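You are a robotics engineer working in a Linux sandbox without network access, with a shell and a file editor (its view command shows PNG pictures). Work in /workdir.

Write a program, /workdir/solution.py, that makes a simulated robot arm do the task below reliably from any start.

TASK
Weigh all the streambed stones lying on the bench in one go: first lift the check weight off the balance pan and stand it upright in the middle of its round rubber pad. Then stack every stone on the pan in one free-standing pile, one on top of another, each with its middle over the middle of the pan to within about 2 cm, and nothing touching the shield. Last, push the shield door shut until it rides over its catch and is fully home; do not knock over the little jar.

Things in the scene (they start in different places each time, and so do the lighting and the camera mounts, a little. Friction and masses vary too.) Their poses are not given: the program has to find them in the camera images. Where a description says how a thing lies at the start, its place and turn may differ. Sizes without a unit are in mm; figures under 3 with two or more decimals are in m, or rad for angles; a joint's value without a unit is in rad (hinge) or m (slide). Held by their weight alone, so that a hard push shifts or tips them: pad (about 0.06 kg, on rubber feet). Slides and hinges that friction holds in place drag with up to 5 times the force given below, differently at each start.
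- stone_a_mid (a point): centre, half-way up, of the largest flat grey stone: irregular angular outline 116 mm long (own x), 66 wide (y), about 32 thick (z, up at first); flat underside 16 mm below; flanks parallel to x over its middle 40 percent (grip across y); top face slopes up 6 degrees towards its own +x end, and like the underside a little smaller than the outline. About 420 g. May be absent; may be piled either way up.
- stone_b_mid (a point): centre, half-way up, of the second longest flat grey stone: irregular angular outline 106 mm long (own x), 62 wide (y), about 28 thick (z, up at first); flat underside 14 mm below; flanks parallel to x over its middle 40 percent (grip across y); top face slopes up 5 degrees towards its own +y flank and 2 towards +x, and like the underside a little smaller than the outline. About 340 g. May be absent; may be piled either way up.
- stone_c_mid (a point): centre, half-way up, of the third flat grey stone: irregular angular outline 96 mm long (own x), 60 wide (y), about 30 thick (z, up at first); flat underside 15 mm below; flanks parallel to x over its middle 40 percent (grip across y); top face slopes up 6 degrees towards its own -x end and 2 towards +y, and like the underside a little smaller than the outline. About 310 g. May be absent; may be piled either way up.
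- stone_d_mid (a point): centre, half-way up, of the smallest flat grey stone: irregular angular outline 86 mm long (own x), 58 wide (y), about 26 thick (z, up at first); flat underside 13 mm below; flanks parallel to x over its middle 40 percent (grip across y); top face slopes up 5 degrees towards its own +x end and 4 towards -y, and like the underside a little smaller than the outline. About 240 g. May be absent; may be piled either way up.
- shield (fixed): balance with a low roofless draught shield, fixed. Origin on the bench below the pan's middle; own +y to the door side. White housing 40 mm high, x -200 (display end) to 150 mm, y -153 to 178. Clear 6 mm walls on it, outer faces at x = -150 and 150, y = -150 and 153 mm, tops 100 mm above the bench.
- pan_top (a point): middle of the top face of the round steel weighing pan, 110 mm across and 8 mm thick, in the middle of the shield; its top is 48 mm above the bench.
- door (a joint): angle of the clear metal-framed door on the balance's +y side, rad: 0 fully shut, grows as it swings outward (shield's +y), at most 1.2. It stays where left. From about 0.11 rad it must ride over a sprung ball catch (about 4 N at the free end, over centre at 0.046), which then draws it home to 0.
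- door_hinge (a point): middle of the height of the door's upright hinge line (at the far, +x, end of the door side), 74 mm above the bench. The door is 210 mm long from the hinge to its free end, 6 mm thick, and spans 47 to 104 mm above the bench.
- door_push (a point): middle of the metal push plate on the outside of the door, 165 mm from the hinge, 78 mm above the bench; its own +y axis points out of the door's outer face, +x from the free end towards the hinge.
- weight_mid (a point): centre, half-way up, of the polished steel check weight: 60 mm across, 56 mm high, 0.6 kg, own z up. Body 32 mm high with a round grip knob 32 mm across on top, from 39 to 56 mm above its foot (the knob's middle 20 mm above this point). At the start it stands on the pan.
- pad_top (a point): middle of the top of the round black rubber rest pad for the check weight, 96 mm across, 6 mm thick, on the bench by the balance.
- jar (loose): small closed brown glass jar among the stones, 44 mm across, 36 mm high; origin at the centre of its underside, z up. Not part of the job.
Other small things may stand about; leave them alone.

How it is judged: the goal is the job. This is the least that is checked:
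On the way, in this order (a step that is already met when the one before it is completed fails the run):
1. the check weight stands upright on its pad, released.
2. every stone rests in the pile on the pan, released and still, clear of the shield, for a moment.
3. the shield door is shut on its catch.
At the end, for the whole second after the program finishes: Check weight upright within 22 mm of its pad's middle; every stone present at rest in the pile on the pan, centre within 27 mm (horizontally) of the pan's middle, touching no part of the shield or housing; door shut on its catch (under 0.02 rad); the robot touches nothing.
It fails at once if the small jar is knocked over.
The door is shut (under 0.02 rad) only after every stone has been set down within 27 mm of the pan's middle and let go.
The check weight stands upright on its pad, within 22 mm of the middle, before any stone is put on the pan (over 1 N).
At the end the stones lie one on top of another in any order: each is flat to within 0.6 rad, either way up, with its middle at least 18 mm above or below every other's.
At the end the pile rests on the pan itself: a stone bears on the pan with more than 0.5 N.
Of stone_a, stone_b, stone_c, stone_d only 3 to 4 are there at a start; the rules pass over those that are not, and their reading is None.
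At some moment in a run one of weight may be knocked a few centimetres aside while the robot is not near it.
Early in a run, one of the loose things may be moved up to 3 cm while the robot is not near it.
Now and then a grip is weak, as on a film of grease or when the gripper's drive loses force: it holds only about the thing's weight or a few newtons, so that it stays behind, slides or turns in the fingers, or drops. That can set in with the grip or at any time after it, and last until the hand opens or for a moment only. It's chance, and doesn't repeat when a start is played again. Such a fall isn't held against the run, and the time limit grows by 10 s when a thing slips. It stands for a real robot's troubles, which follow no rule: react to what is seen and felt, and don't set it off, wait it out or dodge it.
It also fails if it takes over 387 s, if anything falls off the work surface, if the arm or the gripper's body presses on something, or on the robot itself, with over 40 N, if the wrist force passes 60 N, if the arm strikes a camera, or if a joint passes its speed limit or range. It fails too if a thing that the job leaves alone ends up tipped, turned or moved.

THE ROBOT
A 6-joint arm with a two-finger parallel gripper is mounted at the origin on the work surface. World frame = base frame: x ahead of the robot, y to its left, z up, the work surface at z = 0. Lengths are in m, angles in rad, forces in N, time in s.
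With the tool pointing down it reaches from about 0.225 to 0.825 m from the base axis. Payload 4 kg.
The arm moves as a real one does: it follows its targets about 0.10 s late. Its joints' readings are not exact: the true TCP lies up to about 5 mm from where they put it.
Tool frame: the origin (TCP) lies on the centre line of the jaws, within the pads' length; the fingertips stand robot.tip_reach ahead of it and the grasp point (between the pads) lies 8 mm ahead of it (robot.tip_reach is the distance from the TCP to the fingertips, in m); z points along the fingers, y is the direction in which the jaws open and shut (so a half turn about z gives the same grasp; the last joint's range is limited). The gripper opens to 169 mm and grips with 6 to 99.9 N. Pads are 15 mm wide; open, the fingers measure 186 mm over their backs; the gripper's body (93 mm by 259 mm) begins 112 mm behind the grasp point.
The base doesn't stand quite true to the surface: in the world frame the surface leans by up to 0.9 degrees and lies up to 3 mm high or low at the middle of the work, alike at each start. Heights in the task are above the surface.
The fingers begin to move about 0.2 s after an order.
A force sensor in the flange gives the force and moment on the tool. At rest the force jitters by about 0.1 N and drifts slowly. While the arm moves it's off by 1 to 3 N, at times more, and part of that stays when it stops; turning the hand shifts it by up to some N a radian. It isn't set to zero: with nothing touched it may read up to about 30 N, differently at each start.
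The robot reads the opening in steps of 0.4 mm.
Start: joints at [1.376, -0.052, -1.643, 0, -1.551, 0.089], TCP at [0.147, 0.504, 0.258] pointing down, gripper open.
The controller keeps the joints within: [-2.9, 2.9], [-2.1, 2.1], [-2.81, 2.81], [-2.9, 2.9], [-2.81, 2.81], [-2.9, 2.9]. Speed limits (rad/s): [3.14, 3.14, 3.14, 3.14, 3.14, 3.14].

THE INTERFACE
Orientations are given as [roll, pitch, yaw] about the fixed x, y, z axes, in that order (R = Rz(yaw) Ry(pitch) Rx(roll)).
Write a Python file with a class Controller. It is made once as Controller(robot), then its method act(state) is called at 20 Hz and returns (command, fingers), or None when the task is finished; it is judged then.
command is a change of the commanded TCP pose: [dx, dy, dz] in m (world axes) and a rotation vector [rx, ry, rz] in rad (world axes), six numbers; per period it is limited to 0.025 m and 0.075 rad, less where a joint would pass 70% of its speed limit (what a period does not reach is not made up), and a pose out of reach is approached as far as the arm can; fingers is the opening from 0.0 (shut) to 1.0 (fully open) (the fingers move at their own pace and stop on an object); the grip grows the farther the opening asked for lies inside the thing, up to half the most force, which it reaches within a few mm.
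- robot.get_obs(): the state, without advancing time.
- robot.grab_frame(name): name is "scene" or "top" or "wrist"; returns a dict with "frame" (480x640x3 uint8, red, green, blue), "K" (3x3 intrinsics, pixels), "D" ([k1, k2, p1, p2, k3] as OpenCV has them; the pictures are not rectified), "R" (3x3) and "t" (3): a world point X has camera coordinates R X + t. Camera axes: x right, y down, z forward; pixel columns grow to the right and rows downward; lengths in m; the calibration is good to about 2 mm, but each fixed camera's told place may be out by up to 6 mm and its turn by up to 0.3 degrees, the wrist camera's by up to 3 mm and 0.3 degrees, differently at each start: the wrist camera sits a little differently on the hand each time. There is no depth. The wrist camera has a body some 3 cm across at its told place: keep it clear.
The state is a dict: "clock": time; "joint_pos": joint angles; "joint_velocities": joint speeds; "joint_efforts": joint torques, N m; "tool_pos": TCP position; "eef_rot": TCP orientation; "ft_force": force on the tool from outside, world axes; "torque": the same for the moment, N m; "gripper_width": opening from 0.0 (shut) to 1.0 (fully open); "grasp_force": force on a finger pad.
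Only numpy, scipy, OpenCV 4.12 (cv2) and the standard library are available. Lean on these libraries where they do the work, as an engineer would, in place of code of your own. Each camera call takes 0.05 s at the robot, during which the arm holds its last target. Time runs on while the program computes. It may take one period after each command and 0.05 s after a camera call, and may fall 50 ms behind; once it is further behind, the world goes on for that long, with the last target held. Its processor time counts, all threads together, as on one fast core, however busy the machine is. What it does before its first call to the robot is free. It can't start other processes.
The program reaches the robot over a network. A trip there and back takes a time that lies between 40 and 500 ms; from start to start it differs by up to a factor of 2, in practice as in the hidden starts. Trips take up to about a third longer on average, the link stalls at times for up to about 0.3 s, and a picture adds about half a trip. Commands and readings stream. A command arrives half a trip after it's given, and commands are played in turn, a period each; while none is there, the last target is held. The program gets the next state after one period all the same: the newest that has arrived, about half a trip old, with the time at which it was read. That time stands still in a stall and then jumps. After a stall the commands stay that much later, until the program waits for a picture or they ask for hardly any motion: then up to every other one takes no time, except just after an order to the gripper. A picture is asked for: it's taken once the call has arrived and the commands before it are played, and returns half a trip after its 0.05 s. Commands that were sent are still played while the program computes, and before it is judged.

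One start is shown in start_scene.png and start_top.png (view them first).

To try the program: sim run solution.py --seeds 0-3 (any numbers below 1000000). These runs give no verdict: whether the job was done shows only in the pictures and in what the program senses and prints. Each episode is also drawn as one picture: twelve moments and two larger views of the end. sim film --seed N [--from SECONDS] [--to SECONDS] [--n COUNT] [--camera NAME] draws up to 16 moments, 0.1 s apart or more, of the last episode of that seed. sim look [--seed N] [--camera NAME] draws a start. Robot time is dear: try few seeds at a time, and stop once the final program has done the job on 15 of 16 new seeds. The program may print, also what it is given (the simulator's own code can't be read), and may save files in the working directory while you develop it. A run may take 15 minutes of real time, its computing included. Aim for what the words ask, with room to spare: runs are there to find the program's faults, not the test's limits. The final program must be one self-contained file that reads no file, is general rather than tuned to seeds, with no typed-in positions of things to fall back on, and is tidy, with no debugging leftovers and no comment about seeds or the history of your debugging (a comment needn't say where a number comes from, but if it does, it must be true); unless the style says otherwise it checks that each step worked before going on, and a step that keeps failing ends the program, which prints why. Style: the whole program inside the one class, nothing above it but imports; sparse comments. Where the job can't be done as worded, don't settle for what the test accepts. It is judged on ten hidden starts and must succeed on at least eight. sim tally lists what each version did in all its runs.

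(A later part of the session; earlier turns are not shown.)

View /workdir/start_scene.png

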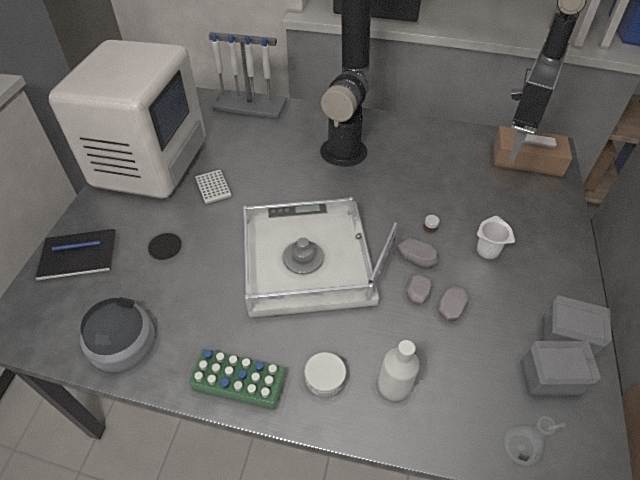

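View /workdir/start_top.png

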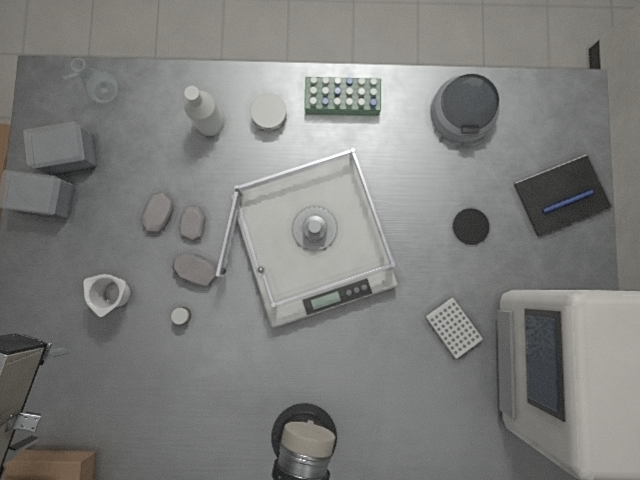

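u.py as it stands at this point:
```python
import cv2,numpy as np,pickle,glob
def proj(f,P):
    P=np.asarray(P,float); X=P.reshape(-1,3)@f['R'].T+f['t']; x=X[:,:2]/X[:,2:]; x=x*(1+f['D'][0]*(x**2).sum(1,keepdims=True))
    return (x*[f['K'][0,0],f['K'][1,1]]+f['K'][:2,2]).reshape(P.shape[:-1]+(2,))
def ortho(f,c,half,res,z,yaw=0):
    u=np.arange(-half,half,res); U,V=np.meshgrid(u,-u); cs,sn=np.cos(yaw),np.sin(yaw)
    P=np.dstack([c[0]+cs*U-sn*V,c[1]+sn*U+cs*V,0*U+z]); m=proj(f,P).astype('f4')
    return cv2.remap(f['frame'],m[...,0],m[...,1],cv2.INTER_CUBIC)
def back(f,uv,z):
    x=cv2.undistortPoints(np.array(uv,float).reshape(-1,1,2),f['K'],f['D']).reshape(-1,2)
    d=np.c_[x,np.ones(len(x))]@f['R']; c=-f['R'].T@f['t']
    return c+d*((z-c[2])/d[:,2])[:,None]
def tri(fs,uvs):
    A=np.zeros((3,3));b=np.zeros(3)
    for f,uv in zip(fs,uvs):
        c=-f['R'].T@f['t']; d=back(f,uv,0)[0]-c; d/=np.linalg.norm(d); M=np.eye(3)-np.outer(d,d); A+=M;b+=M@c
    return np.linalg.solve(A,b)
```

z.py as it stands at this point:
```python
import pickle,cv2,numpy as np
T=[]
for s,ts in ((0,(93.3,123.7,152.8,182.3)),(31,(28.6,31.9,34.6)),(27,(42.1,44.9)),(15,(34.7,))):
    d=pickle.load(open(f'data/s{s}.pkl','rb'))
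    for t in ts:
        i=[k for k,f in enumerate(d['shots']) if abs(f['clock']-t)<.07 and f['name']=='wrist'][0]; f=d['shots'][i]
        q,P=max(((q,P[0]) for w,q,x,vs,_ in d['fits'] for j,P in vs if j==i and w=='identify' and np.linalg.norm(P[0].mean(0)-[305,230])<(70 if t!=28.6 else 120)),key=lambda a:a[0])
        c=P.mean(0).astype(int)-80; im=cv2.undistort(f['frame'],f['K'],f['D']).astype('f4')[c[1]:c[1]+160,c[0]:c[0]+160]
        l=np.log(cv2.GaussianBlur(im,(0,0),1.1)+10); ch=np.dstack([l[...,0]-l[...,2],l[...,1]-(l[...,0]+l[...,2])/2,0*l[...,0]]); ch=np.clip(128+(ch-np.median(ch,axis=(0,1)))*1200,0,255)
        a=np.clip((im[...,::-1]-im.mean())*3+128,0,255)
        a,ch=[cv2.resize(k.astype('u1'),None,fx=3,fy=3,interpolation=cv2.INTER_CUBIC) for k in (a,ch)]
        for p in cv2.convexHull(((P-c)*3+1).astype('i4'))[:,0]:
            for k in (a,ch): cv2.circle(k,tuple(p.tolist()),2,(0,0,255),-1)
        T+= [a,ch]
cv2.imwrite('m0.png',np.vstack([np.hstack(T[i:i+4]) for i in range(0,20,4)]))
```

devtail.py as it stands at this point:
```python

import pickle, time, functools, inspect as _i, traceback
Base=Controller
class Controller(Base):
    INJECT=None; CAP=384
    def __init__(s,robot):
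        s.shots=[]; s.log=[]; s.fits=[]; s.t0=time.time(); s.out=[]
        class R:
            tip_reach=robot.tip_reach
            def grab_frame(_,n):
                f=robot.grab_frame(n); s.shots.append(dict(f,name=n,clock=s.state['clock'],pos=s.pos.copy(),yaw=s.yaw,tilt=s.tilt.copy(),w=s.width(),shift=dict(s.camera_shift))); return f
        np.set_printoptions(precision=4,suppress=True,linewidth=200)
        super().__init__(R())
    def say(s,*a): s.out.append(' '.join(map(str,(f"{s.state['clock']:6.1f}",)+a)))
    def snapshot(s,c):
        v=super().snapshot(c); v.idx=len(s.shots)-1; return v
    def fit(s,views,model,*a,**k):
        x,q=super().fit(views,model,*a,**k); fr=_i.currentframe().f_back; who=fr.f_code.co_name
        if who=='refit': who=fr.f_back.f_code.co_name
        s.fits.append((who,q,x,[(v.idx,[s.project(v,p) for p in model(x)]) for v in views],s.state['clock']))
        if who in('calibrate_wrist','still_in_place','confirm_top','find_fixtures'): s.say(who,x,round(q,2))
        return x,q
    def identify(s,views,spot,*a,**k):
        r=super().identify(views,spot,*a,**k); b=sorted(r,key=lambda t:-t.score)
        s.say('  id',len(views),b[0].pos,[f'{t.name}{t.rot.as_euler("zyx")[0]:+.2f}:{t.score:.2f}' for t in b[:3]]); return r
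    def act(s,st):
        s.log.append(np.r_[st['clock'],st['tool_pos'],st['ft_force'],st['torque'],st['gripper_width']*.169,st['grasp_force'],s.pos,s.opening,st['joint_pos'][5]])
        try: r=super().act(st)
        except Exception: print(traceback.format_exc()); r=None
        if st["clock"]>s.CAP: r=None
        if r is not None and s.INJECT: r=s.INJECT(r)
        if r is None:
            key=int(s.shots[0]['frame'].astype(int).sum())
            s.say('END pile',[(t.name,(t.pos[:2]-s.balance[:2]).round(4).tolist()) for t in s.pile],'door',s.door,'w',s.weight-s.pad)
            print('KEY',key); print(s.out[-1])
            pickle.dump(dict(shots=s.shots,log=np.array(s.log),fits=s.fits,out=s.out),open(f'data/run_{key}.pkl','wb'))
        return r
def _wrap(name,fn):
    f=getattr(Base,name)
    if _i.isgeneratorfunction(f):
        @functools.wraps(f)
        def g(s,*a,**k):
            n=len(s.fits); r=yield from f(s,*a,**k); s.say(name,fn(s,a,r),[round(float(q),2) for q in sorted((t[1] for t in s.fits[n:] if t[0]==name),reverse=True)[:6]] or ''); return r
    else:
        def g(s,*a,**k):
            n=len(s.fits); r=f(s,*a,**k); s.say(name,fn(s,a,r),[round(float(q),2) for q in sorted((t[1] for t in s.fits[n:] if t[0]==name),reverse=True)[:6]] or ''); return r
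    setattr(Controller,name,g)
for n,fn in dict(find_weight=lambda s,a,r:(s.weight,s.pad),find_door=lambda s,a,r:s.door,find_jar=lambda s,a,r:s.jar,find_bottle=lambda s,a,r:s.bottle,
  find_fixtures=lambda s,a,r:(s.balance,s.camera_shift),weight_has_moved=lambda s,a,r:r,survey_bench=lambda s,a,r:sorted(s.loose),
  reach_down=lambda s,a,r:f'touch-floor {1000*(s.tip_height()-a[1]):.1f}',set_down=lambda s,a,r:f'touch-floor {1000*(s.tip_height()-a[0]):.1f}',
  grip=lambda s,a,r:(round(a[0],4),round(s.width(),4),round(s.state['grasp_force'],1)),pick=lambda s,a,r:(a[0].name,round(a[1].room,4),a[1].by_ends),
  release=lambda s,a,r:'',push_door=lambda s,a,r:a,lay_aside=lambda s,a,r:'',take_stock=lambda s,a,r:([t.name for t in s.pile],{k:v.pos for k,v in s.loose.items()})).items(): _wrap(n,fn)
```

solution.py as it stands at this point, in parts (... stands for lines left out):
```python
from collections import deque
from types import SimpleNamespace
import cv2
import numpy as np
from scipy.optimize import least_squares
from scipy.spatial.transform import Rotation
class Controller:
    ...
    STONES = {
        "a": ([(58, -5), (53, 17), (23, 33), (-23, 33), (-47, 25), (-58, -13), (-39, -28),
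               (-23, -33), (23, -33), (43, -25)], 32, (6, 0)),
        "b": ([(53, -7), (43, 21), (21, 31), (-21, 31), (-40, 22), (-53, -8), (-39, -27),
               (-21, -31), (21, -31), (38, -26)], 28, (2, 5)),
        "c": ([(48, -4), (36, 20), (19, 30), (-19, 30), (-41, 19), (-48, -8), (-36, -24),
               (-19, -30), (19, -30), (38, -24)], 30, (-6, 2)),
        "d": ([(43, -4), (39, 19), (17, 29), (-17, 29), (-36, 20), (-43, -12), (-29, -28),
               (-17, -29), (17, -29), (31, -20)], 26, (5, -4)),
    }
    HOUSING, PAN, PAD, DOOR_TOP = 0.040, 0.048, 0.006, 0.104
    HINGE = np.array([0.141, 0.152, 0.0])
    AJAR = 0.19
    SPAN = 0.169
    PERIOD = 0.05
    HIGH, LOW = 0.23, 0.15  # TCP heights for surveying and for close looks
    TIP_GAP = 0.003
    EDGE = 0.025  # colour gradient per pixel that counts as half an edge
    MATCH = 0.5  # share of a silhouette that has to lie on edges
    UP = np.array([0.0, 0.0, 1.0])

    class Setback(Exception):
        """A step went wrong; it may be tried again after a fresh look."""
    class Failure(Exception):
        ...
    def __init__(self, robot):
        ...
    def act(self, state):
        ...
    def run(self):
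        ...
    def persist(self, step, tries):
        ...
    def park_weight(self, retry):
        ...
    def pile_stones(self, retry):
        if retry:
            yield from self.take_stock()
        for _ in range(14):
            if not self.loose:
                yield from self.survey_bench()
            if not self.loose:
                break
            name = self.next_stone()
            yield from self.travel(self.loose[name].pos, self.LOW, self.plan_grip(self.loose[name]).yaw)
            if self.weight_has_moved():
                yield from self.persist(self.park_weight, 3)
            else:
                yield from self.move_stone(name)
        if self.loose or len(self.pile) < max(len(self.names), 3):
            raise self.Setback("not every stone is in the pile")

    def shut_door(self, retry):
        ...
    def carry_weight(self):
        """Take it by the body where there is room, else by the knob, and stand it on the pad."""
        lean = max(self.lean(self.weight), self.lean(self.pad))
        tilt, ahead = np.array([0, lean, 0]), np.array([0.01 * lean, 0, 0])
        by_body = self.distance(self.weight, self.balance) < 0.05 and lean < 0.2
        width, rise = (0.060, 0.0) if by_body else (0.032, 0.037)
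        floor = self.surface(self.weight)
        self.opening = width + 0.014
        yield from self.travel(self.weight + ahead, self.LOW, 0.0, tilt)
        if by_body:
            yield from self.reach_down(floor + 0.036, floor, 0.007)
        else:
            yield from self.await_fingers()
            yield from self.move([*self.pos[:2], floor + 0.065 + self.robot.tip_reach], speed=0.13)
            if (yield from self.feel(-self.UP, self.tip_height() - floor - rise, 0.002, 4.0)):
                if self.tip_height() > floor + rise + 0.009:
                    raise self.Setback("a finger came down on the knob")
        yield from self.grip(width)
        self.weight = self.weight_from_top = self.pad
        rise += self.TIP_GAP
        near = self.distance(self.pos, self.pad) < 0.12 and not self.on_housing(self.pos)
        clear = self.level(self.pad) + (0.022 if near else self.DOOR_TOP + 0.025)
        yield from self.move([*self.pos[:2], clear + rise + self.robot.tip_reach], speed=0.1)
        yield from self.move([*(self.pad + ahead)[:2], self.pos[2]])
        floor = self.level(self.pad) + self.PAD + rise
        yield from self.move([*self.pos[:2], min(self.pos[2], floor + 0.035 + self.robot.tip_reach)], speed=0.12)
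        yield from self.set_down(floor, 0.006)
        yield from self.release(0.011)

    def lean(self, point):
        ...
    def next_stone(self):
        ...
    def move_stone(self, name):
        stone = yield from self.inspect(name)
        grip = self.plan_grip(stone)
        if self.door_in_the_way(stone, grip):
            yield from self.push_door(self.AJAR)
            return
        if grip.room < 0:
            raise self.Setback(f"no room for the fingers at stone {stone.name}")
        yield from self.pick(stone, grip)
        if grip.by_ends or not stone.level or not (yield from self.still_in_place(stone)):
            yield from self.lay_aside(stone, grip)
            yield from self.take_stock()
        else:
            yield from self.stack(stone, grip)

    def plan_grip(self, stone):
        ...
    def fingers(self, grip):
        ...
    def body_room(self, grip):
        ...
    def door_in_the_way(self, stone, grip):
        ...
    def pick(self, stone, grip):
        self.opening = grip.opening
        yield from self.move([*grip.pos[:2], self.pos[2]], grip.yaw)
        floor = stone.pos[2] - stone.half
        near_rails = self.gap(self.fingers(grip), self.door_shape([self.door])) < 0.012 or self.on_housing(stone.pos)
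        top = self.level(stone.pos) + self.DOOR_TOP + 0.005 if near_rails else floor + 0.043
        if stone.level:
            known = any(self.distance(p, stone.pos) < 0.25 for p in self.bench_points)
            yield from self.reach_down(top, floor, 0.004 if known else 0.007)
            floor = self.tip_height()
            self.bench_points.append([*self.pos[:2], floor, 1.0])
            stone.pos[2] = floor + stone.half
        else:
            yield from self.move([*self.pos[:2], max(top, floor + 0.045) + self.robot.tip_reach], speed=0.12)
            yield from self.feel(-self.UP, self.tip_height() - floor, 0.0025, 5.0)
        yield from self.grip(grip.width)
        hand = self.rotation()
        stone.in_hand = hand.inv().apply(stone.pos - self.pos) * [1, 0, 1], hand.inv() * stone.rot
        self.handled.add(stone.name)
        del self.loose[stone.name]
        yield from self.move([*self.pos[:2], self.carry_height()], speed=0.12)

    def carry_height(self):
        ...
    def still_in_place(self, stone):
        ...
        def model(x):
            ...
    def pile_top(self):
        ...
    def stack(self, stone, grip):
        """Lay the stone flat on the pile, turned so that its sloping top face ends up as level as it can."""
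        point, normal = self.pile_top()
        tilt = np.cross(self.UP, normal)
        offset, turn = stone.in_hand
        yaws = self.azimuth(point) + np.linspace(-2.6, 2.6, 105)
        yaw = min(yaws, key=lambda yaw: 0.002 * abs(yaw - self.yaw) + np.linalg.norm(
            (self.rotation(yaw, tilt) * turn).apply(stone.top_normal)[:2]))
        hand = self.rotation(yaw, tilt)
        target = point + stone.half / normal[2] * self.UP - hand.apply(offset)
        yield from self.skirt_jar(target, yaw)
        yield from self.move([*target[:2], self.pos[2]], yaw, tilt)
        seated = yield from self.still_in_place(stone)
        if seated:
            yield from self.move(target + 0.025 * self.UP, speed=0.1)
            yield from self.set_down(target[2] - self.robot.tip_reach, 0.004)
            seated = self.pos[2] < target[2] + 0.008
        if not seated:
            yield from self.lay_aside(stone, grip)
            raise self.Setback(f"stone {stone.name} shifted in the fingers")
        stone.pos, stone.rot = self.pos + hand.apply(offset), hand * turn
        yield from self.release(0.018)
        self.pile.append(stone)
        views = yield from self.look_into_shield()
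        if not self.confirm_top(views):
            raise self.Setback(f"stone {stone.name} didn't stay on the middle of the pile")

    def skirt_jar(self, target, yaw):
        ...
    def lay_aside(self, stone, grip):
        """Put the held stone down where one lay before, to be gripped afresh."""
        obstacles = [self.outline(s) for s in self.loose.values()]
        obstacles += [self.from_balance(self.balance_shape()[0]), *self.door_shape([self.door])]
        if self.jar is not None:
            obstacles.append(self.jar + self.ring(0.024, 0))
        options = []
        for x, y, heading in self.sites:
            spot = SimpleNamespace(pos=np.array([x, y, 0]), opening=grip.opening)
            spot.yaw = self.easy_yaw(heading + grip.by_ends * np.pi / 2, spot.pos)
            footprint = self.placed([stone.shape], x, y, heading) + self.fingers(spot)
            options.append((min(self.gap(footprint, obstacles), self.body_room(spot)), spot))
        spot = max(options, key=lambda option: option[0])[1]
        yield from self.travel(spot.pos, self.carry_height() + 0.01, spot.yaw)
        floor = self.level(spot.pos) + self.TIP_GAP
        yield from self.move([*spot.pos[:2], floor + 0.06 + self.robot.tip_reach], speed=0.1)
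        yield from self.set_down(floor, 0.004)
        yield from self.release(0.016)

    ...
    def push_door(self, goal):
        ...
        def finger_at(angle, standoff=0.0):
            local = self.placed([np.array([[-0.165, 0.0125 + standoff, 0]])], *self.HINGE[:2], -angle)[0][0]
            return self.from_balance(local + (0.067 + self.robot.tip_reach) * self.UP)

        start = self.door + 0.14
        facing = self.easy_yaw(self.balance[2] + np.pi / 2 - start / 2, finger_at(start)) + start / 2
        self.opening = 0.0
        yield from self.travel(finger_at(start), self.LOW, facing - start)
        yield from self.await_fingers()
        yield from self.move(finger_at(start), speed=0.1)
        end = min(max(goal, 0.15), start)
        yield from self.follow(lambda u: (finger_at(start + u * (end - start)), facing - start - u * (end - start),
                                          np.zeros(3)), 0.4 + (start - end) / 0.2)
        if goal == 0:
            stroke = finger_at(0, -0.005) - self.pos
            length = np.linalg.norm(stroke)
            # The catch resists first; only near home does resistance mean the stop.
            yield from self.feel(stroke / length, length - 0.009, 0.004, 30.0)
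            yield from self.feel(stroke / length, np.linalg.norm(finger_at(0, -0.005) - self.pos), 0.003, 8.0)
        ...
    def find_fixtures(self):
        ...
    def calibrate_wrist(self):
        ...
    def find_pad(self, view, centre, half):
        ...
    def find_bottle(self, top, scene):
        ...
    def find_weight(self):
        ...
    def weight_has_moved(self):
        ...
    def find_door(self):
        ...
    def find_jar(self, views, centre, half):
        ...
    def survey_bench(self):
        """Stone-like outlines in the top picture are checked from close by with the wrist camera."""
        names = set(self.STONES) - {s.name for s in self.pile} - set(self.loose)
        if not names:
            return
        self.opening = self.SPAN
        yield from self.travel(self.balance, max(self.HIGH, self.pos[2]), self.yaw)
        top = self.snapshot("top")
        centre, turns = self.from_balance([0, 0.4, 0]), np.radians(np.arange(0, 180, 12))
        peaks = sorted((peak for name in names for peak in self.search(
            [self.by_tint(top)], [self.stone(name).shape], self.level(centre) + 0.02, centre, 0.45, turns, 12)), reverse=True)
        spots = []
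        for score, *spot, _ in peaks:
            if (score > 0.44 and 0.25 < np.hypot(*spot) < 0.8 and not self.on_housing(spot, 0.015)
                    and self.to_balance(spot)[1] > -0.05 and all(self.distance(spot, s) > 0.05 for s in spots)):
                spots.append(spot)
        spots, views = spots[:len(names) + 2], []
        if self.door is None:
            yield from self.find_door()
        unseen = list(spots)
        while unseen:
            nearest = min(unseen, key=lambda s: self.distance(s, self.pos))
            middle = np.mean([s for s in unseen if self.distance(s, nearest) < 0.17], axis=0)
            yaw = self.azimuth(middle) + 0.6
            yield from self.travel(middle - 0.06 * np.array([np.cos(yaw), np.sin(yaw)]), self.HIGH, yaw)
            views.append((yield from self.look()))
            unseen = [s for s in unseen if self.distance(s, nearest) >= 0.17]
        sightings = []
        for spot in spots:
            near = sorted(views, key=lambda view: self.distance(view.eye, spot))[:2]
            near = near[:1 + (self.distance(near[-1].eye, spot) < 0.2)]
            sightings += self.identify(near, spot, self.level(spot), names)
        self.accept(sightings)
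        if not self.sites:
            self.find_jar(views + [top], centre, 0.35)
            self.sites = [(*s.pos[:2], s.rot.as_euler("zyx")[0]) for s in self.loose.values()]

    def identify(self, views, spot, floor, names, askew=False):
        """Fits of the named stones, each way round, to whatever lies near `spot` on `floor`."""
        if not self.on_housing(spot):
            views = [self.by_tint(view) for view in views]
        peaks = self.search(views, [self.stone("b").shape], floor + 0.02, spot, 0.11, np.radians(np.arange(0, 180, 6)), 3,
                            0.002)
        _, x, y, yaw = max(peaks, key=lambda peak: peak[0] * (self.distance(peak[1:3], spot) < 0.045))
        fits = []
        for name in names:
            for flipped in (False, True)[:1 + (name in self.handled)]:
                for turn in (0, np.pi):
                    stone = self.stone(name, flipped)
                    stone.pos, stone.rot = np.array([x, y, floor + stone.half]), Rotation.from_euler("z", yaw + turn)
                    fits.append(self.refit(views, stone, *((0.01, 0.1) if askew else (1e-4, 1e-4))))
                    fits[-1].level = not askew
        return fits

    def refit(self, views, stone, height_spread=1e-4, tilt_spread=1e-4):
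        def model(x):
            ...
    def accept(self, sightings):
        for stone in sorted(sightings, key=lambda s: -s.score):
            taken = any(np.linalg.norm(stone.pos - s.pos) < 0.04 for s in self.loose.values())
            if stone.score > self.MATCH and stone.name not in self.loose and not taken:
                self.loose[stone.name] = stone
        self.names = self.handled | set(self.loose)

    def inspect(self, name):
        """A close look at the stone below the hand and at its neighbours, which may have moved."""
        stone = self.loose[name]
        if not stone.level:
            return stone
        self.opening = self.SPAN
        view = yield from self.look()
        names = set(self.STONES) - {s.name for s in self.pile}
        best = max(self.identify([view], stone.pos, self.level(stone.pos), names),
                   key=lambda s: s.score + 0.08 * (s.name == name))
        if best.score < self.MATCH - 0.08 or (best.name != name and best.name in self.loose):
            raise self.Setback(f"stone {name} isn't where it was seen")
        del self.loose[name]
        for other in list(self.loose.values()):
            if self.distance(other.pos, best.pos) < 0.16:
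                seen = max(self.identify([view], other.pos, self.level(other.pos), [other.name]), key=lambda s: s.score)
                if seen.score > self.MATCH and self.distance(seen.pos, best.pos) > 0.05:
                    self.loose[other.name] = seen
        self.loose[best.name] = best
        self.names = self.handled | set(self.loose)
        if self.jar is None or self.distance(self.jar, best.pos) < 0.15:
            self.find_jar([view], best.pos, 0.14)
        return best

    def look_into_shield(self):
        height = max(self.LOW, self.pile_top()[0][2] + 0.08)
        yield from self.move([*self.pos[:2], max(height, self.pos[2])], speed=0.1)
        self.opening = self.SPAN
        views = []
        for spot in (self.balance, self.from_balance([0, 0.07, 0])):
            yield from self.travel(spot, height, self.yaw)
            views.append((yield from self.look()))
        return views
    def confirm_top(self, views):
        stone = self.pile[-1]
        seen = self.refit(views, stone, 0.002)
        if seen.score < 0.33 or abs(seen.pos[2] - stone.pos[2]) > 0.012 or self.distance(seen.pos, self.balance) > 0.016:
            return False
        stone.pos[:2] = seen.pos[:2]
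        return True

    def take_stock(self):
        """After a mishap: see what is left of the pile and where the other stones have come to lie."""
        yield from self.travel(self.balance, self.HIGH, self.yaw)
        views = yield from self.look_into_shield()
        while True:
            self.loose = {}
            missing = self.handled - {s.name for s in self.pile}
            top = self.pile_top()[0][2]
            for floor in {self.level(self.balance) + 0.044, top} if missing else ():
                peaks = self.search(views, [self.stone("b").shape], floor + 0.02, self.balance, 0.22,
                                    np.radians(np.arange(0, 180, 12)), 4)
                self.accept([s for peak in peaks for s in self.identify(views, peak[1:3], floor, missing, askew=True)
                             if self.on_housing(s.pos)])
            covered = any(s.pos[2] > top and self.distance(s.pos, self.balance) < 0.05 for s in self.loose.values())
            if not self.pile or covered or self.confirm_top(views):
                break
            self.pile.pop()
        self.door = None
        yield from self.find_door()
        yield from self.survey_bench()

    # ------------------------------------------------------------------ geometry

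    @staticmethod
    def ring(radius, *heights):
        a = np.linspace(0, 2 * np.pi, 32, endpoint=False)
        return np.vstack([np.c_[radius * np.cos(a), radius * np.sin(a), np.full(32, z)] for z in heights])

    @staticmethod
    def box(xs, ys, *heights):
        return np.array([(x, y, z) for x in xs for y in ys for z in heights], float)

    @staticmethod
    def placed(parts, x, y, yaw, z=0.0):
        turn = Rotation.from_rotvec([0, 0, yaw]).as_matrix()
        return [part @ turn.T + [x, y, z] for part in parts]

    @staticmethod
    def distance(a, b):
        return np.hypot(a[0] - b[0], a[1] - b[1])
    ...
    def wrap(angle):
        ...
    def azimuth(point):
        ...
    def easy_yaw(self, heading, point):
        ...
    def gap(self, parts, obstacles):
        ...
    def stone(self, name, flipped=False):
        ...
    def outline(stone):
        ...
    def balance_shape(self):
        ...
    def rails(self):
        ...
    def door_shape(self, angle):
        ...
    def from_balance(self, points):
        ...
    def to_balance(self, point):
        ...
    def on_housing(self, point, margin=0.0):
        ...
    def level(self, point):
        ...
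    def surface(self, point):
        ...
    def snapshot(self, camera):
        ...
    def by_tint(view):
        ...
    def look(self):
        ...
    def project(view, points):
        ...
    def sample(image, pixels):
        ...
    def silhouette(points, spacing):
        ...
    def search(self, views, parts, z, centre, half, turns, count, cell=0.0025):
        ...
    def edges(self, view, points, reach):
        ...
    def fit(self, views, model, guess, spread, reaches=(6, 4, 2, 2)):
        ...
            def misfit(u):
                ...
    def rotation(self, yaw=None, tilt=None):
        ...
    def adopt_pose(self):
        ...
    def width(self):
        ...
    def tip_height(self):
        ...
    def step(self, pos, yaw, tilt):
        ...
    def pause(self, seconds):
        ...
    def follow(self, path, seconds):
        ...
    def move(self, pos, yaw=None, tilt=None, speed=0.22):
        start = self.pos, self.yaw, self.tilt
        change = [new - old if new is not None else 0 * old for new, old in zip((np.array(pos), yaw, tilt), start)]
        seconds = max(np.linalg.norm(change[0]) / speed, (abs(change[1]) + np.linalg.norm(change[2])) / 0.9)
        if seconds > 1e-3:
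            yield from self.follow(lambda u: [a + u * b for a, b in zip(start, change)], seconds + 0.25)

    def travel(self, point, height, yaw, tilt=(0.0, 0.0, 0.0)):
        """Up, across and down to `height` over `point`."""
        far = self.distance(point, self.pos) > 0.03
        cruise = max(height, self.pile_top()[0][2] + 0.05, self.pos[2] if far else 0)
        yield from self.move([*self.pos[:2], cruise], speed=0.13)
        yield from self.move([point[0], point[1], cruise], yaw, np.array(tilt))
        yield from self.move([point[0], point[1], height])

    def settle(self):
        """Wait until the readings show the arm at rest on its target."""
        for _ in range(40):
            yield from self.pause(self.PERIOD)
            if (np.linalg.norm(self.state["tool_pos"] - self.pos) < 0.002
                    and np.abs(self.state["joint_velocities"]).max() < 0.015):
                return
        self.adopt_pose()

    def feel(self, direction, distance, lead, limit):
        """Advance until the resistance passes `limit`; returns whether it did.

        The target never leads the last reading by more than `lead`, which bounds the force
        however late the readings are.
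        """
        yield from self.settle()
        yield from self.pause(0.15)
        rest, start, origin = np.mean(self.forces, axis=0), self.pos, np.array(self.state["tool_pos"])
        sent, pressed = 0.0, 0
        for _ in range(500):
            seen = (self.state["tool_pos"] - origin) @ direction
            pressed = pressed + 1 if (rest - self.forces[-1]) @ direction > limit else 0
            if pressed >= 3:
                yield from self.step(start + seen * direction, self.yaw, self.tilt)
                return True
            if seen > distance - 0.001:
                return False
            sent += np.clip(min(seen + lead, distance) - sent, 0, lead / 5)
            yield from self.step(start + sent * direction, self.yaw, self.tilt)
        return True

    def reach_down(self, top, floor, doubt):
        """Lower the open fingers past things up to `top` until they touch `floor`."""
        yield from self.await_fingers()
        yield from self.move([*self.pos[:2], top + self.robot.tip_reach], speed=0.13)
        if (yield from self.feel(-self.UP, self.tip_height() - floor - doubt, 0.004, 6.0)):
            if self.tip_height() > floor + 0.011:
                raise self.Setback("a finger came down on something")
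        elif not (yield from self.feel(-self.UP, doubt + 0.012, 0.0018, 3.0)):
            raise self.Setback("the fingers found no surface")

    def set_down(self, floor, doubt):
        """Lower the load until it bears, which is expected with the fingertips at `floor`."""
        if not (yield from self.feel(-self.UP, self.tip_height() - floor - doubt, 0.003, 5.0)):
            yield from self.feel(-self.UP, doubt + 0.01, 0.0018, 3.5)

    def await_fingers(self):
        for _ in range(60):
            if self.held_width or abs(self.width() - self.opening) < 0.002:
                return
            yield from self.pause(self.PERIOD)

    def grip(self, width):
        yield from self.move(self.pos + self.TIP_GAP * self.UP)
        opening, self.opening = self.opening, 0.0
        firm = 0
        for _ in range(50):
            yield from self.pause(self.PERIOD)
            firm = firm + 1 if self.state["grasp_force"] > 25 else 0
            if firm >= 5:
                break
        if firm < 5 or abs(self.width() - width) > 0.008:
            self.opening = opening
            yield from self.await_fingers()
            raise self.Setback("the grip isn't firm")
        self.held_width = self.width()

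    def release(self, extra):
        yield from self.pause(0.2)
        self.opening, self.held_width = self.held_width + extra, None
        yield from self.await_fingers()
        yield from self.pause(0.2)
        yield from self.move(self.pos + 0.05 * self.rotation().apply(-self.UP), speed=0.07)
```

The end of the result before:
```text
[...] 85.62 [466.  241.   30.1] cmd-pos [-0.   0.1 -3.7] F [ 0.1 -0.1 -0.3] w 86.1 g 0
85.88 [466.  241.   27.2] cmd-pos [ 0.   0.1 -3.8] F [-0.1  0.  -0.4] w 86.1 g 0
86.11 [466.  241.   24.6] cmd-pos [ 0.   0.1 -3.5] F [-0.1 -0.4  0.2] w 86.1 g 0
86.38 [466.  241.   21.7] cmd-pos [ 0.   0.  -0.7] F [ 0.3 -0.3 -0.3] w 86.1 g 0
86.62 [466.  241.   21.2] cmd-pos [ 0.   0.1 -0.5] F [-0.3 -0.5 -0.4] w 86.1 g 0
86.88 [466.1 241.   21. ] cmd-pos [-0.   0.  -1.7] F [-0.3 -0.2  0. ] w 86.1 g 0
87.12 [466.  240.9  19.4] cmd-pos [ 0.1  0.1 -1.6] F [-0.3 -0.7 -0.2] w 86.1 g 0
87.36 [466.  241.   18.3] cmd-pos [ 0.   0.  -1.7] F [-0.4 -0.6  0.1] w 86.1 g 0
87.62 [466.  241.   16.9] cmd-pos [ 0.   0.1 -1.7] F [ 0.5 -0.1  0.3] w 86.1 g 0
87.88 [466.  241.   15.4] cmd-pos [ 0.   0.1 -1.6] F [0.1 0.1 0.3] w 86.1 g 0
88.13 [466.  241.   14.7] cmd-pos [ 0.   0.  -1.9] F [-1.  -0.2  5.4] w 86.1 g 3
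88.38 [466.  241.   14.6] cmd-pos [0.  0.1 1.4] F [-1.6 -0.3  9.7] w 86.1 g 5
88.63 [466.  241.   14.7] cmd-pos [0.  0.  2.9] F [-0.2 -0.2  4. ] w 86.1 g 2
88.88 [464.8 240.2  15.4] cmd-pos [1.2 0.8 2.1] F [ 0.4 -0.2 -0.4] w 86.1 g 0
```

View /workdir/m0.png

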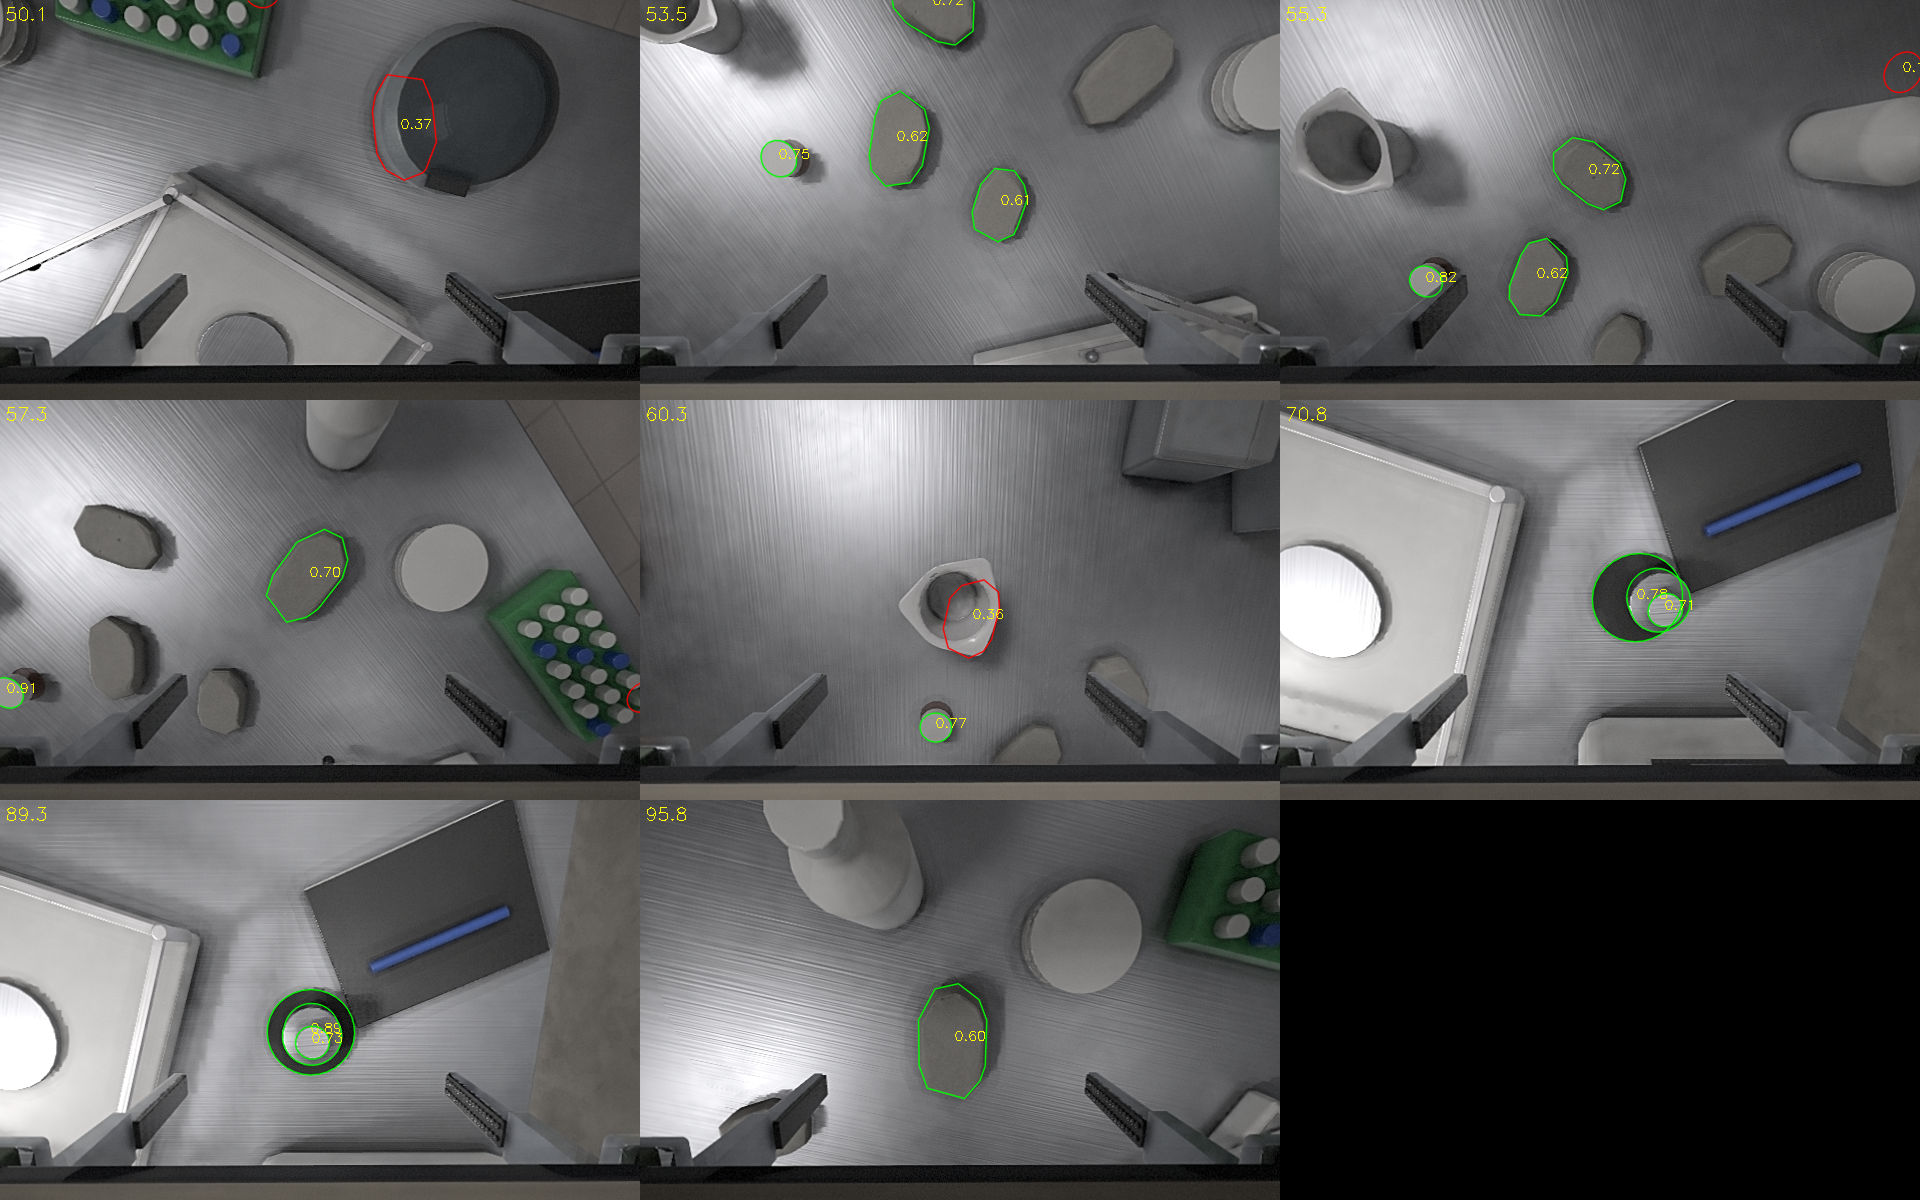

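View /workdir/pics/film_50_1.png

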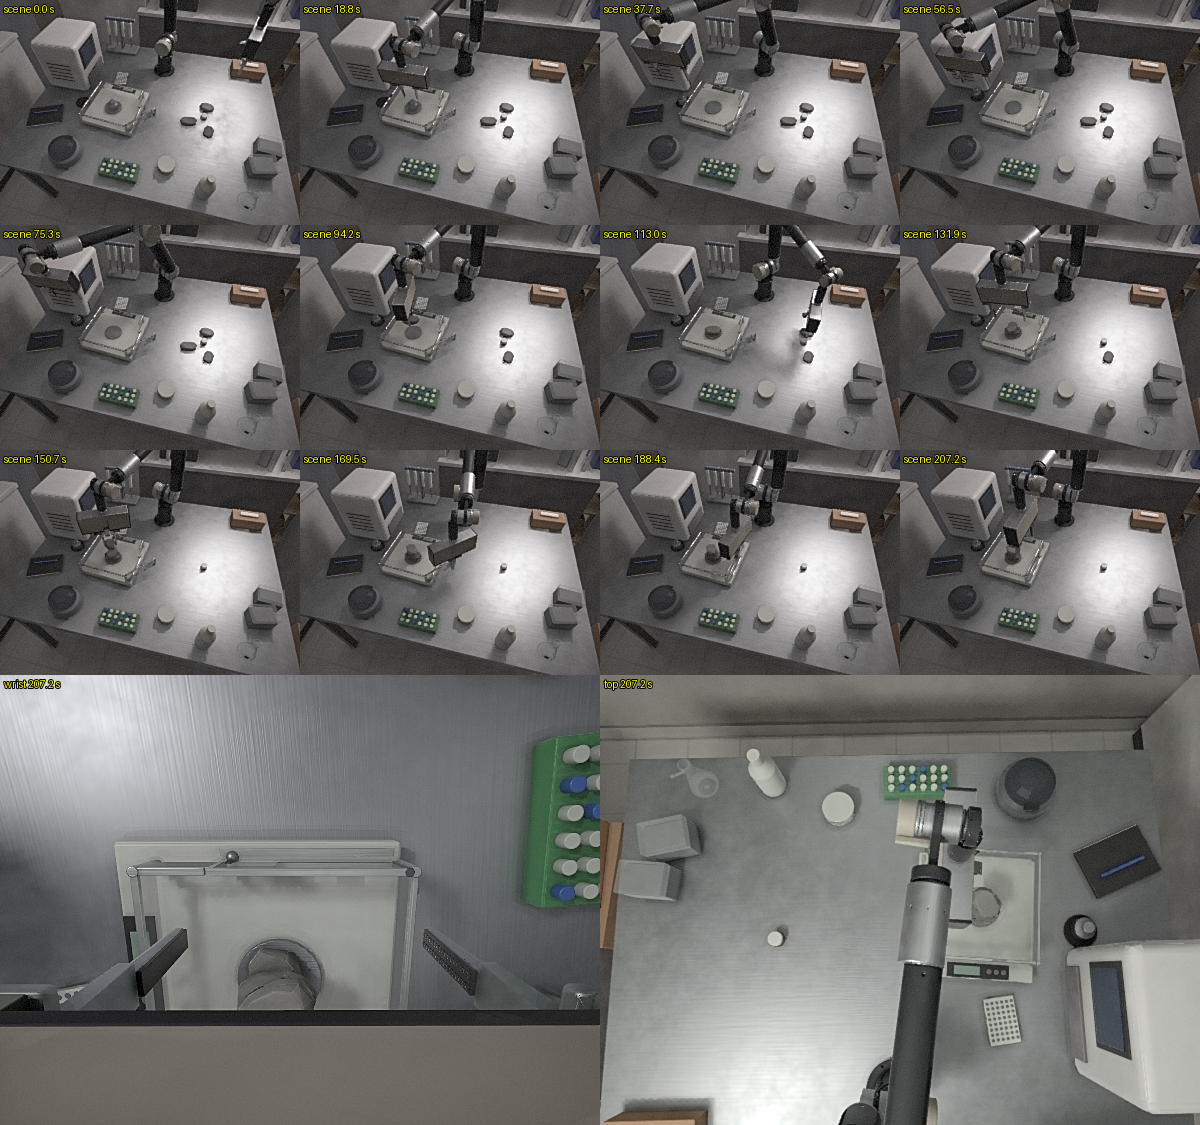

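```bash
cd /workdir; python3 - <<'E'
from u import *
for s in (0,1,27,31):
    d=pickle.load(open(f'data/s{s}.pkl','rb'))
    F=[(d['shots'][vs[0][0]],vs[0][1][0].mean(0),np.ptp(vs[0][1][0],axis=0)) for w,q,x,vs,_ in d['fits'] if w=='find_jar' and q>.65 and d['shots'][vs[0][0]]['name']=='wrist']
    if len(F)>1: print(s,len(F),tri([dict(f,D=f['D']*0) for f,_,_ in F],[p for _,p,_ in F]))
E
python3 - <<'E'
import re
s=open('/workdir/solution.py').read()
def R(a,b):
    global s
    assert s.count(a)==1,(s.count(a),a); s=s.replace(a,b)
def F(name,new):
    global s
    i=s.index(f'    def {name}(')
    m=re.search(r'\n\n    (def |@|# ---)',s[i:]); s=s[:i]+new.strip('\n')+(s[i+m.start():] if m else '\n')
R("TIP_GAP = 0.003","TIP_GAP = 0.004")
F('feel','''
    def feel(self, direction, distance, lead, limit):
        """Advance until the resistance passes `limit` or the arm stalls; returns whether it did.

        The target never leads the last reading by more than `lead`, which bounds the force
        however late the readings are.
        """
        yield from self.settle()
        yield from self.pause(0.15)
        rest, start, origin = np.mean(self.forces, axis=0), self.pos, np.array(self.state["tool_pos"])
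        sent, pressed, track = 0.0, 0, deque(maxlen=30)
        while True:
            seen = (self.state["tool_pos"] - origin) @ direction
            track.append(seen)
            pressed = pressed + 1 if (rest - self.forces[-1]) @ direction > limit else 0
            if pressed >= 2 or (len(track) == track.maxlen and seen - track[0] < 0.0003):
                yield from self.step(start + seen * direction, self.yaw, self.tilt)
                return True
            if seen > distance - 0.001:
                return False
            sent += np.clip(min(seen + lead, distance) - sent, 0, lead / 5)
            yield from self.step(start + sent * direction, self.yaw, self.tilt)
''')
F('set_down','''
    def set_down(self, floor, doubt):
        """Lower the load until it bears, expected with the fingertips at `floor`, then ease the pressure."""
        if not (yield from self.feel(-self.UP, self.tip_height() - floor - doubt, 0.003, 5.0)):
            yield from self.feel(-self.UP, doubt + 0.01, 0.0015, 3.0)
        yield from self.move(self.pos + 0.001 * self.UP)
        yield from self.settle(0.0006)
''')
F('settle','''
    def settle(self, tolerance=0.002):
        """Wait until the readings show the arm at rest on its target."""
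        for _ in range(40):
            yield from self.pause(self.PERIOD)
            error = np.linalg.norm(self.state["tool_pos"] - self.pos)
            if error < tolerance and np.abs(self.state["joint_velocities"]).max() < 0.015:
                return
        if error > 0.004:
            self.adopt_pose()
''')
R("""        yield from self.move(self.pos + self.TIP_GAP * self.UP)
""","""        yield from self.move(self.pos + self.TIP_GAP * self.UP)
        yield from self.settle(0.0008)
""")
R("""        yield from self.pause(0.2)
        self.opening, self.held_width""","""        self.opening, self.held_width""")
R("length - 0.009, 0.004, 30.0)","length - 0.009, 0.007, 25.0)")
R("0.003, 8.0)","0.003, 5.0)")
R("(0.060, 0.0) if by_body else (0.032, 0.037)","(0.060, 0.0) if by_body else (0.032, 0.036)")
R("""        floor = self.surface(self.weight)
""","""        floor = self.surface(self.weight)
""")
R("            yield from self.reach_down(floor + 0.036, floor, 0.007)\n","""            yield from self.reach_down(floor + 0.036, floor, 0.008)
            if self.distance(self.weight, self.balance) < 0.03:
                self.bench_points.append([*self.pos[:2], self.tip_height() - self.PAN - 0.008 * lean, 0.5])
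""")
R("known = any(self.distance(p, stone.pos) < 0.25 for p in self.bench_points)","known = any(self.distance(p, stone.pos) < 0.25 for p in self.bench_points[2:])")
R("seated = self.pos[2] < target[2] + 0.008","seated = self.pos[2] < target[2] + 0.009")
F('travel','''
    def travel(self, point, height, yaw, tilt=(0.0, 0.0, 0.0)):
        """Up, across and down to `height` over `point`, keeping clear of the pile."""
        over_pile = self.pile_top()[0][2] + 0.075
        if self.distance(point, self.balance) < 0.15:
            height = max(height, over_pile)
        cruise = max(height, over_pile, self.pos[2]) if self.distance(point, self.pos) > 0.03 else height
        yield from self.move([*self.pos[:2], cruise], speed=0.13)
        yield from self.move([point[0], point[1], cruise], yaw, np.array(tilt))
        yield from self.move([point[0], point[1], height])
''')
F('look_into_shield','''
    def look_into_shield(self, height):
        yield from self.travel(self.balance, height, self.yaw)
        self.opening = self.SPAN
        first = yield from self.look()
        yield from self.travel(self.from_balance([0, 0.07, 0]), height, self.yaw)
        return [first, (yield from self.look())]
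''')
R("""        views = yield from self.look_into_shield()
        if not self.confirm_top(views):""","""        if not self.confirm_top((yield from self.look_into_shield(self.LOW))):""")
F('take_stock','''
    def take_stock(self):
        """After a mishap: see what is left of the pile and where the missing stones have come to lie."""
        views = yield from self.look_into_shield(0.19)
        while True:
            self.loose = {name: s for name, s in self.loose.items() if s.flat}
            missing = self.handled - {s.name for s in self.pile} - set(self.loose)
            top = self.pile_top()[0][2]
            sightings = []
            for floor in (self.level(self.balance) + 0.044, top)[:1 + bool(self.pile)] if missing else ():
                for _, *spot, _ in self.search(views, [self.stone("b").shape], floor + 0.02, self.balance, 0.22,
                                               np.radians(np.arange(0, 180, 12)), 2 + len(missing)):
                    if self.on_housing(spot, 0.02):
                        sightings += self.identify(views, spot, floor, missing, askew=True)
            self.accept(sightings, 0.44)
            uppermost = [s for s in self.loose.values() if s.pos[2] > top and self.distance(s.pos, self.balance) < 0.05]
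            if len(uppermost) == 1 and self.lies_well(uppermost[0]):
                self.pile.append(self.loose.pop(uppermost[0].name))
            if uppermost or not self.pile or self.confirm_top(views):
                break
            self.pile.pop()
        if self.names - {s.name for s in self.pile} - set(self.loose):
            yield from self.find_door()
            yield from self.survey_bench()

    def lies_well(self, stone):
        """Whether a fallen stone has landed squarely on the pile; if so its pose is made to rest on it."""
        point, normal = self.pile_top()
        swing = np.cross(stone.rot.apply(self.UP), normal)
        gap = (stone.pos - point) @ normal - stone.half
        if self.distance(stone.pos, self.balance) > 0.011 or abs(gap) > 0.008 or np.linalg.norm(swing) > 0.2:
            return False
        stone.pos, stone.rot = stone.pos - gap * self.UP, Rotation.from_rotvec(swing) * stone.rot
        return True
''')
F('accept','''
    def accept(self, sightings, least):
        for stone in sorted(sightings, key=lambda s: -s.score):
            taken = any(np.linalg.norm((stone.pos - s.pos) * [1, 1, 2]) < 0.04 for s in [*self.loose.values(), *self.pile])
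            if stone.score > least and stone.name not in self.loose and not taken:
                self.loose[stone.name] = stone
        self.names |= set(self.loose)
''')
R("""            sightings += self.identify(near, spot, self.level(spot), names)
        self.accept(sightings)
""","""            sightings += self.identify(near, spot, self.level(spot), names)
            propped += self.identify(near, spot, self.level(spot) + 0.01, names & self.handled, askew=True)
        self.accept(sightings, self.MATCH)
        self.accept(propped, self.MATCH)
""")
R("        sightings = []\n        for spot in spots:","        sightings, propped = [], []\n        for spot in spots:")
R("score > 0.44 and 0.25 < np.hypot(*spot) < 0.8 and not self.on_housing(spot, 0.015)","score > 0.45 and 0.25 < np.hypot(*spot) < 0.78 and not self.on_housing(spot)")
R("self.to_balance(spot)[1] > -0.05","self.to_balance(spot)[1] > 0.08")
R("""        _, x, y, yaw = max(peaks, key=lambda peak: peak[0] * (self.distance(peak[1:3], spot) < 0.045))
        fits = []
""","""        peaks = [peak for peak in peaks if self.distance(peak[1:3], spot) < 0.045]
        if not peaks:
            return []
        (_, x, y, yaw), fits = peaks[0], []
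""")
R("fits[-1].level = not askew","fits[-1].flat = not askew")
s=s.replace("stone.level","stone.flat")
F('inspect','''
    def inspect(self, name):
        """A close look at the stone below the hand and at its neighbours, which may have moved."""
        stone = self.loose[name]
        if not stone.flat:
            return stone
        self.opening = self.SPAN
        view = yield from self.look()
        del self.loose[name]
        names = set(self.STONES) - {s.name for s in self.pile} - set(self.loose)
        sightings = self.identify([view], stone.pos, self.level(stone.pos), names)
        for seen in sightings:
            seen.score += 0.08 * (seen.name == name) * (1 + ((seen.rot.inv() * stone.rot).magnitude() < 0.5)) / 2
        best = max(sightings, key=lambda s: s.score, default=None)
        if best is None or best.score < self.MATCH:
            raise self.Setback(f"stone {name} isn't where it was seen")
        for other in list(self.loose.values()):
            if other.flat and self.distance(other.pos, best.pos) < 0.16:
                seen = max(self.identify([view], other.pos, self.level(other.pos), [other.name]),
                           key=lambda s: s.score, default=other)
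                if seen.score > self.MATCH + 0.1 and self.distance(seen.pos, best.pos) > 0.05:
                    self.loose[other.name] = seen
        self.loose[best.name] = best
        self.names = self.names - {name} | {best.name}
        if self.jar is None or self.distance(self.jar, best.pos) < 0.15:
            self.find_jar([view], best.pos, 0.14)
        return best
''')
R("""            yield from self.lay_aside(stone, grip)
            yield from self.take_stock()
""","""            from_shield = self.on_housing(stone.pos)
            yield from self.lay_aside(stone, grip)
            if from_shield:
                yield from self.take_stock()
""")
R("""            yield from self.lay_aside(stone, grip)
            raise self.Setback(f"stone {stone.name} shifted in the fingers")
""","""            print(f"Stone {stone.name} has shifted in the fingers.")
            yield from self.lay_aside(stone, grip)
            return
""")
R("spot = SimpleNamespace(pos=np.array([x, y, 0]), opening=grip.opening)","spot = SimpleNamespace(pos=np.array([x, y, 0]), heading=heading, opening=grip.opening)")
R("""        yield from self.release(0.016)
""","""        stone.pos = np.array([*spot.pos[:2], self.level(spot.pos) + stone.half])
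        stone.rot, stone.flat = Rotation.from_euler("z", spot.heading), True
        yield from self.release(0.016)
        self.loose[stone.name] = stone
""")
R("seen.score += 0.08 * (seen.name == name) * (1 + ((seen.rot.inv() * stone.rot).magnitude() < 0.5)) / 2",
  "if seen.name == name and name not in self.handled and (seen.rot.inv() * stone.rot).magnitude() < 0.5:\n                seen.score += 0.08")
open('/workdir/solution.py','w').write(s)
d=open('/workdir/devtail.py').read()
d=d.replace("        s.say('  id'","        if b: s.say('  id'").replace("for t in b[:3]]); return r","for t in b[:3]])\n        return r")
open('/workdir/devtail.py','w').write(d)
E
```

```text
0 5 [0.32509648 0.32181525 0.02952496]
1 4 [0.41091171 0.33001402 0.02966919]
27 2 [0.30790589 0.2964358  0.02612038]
```

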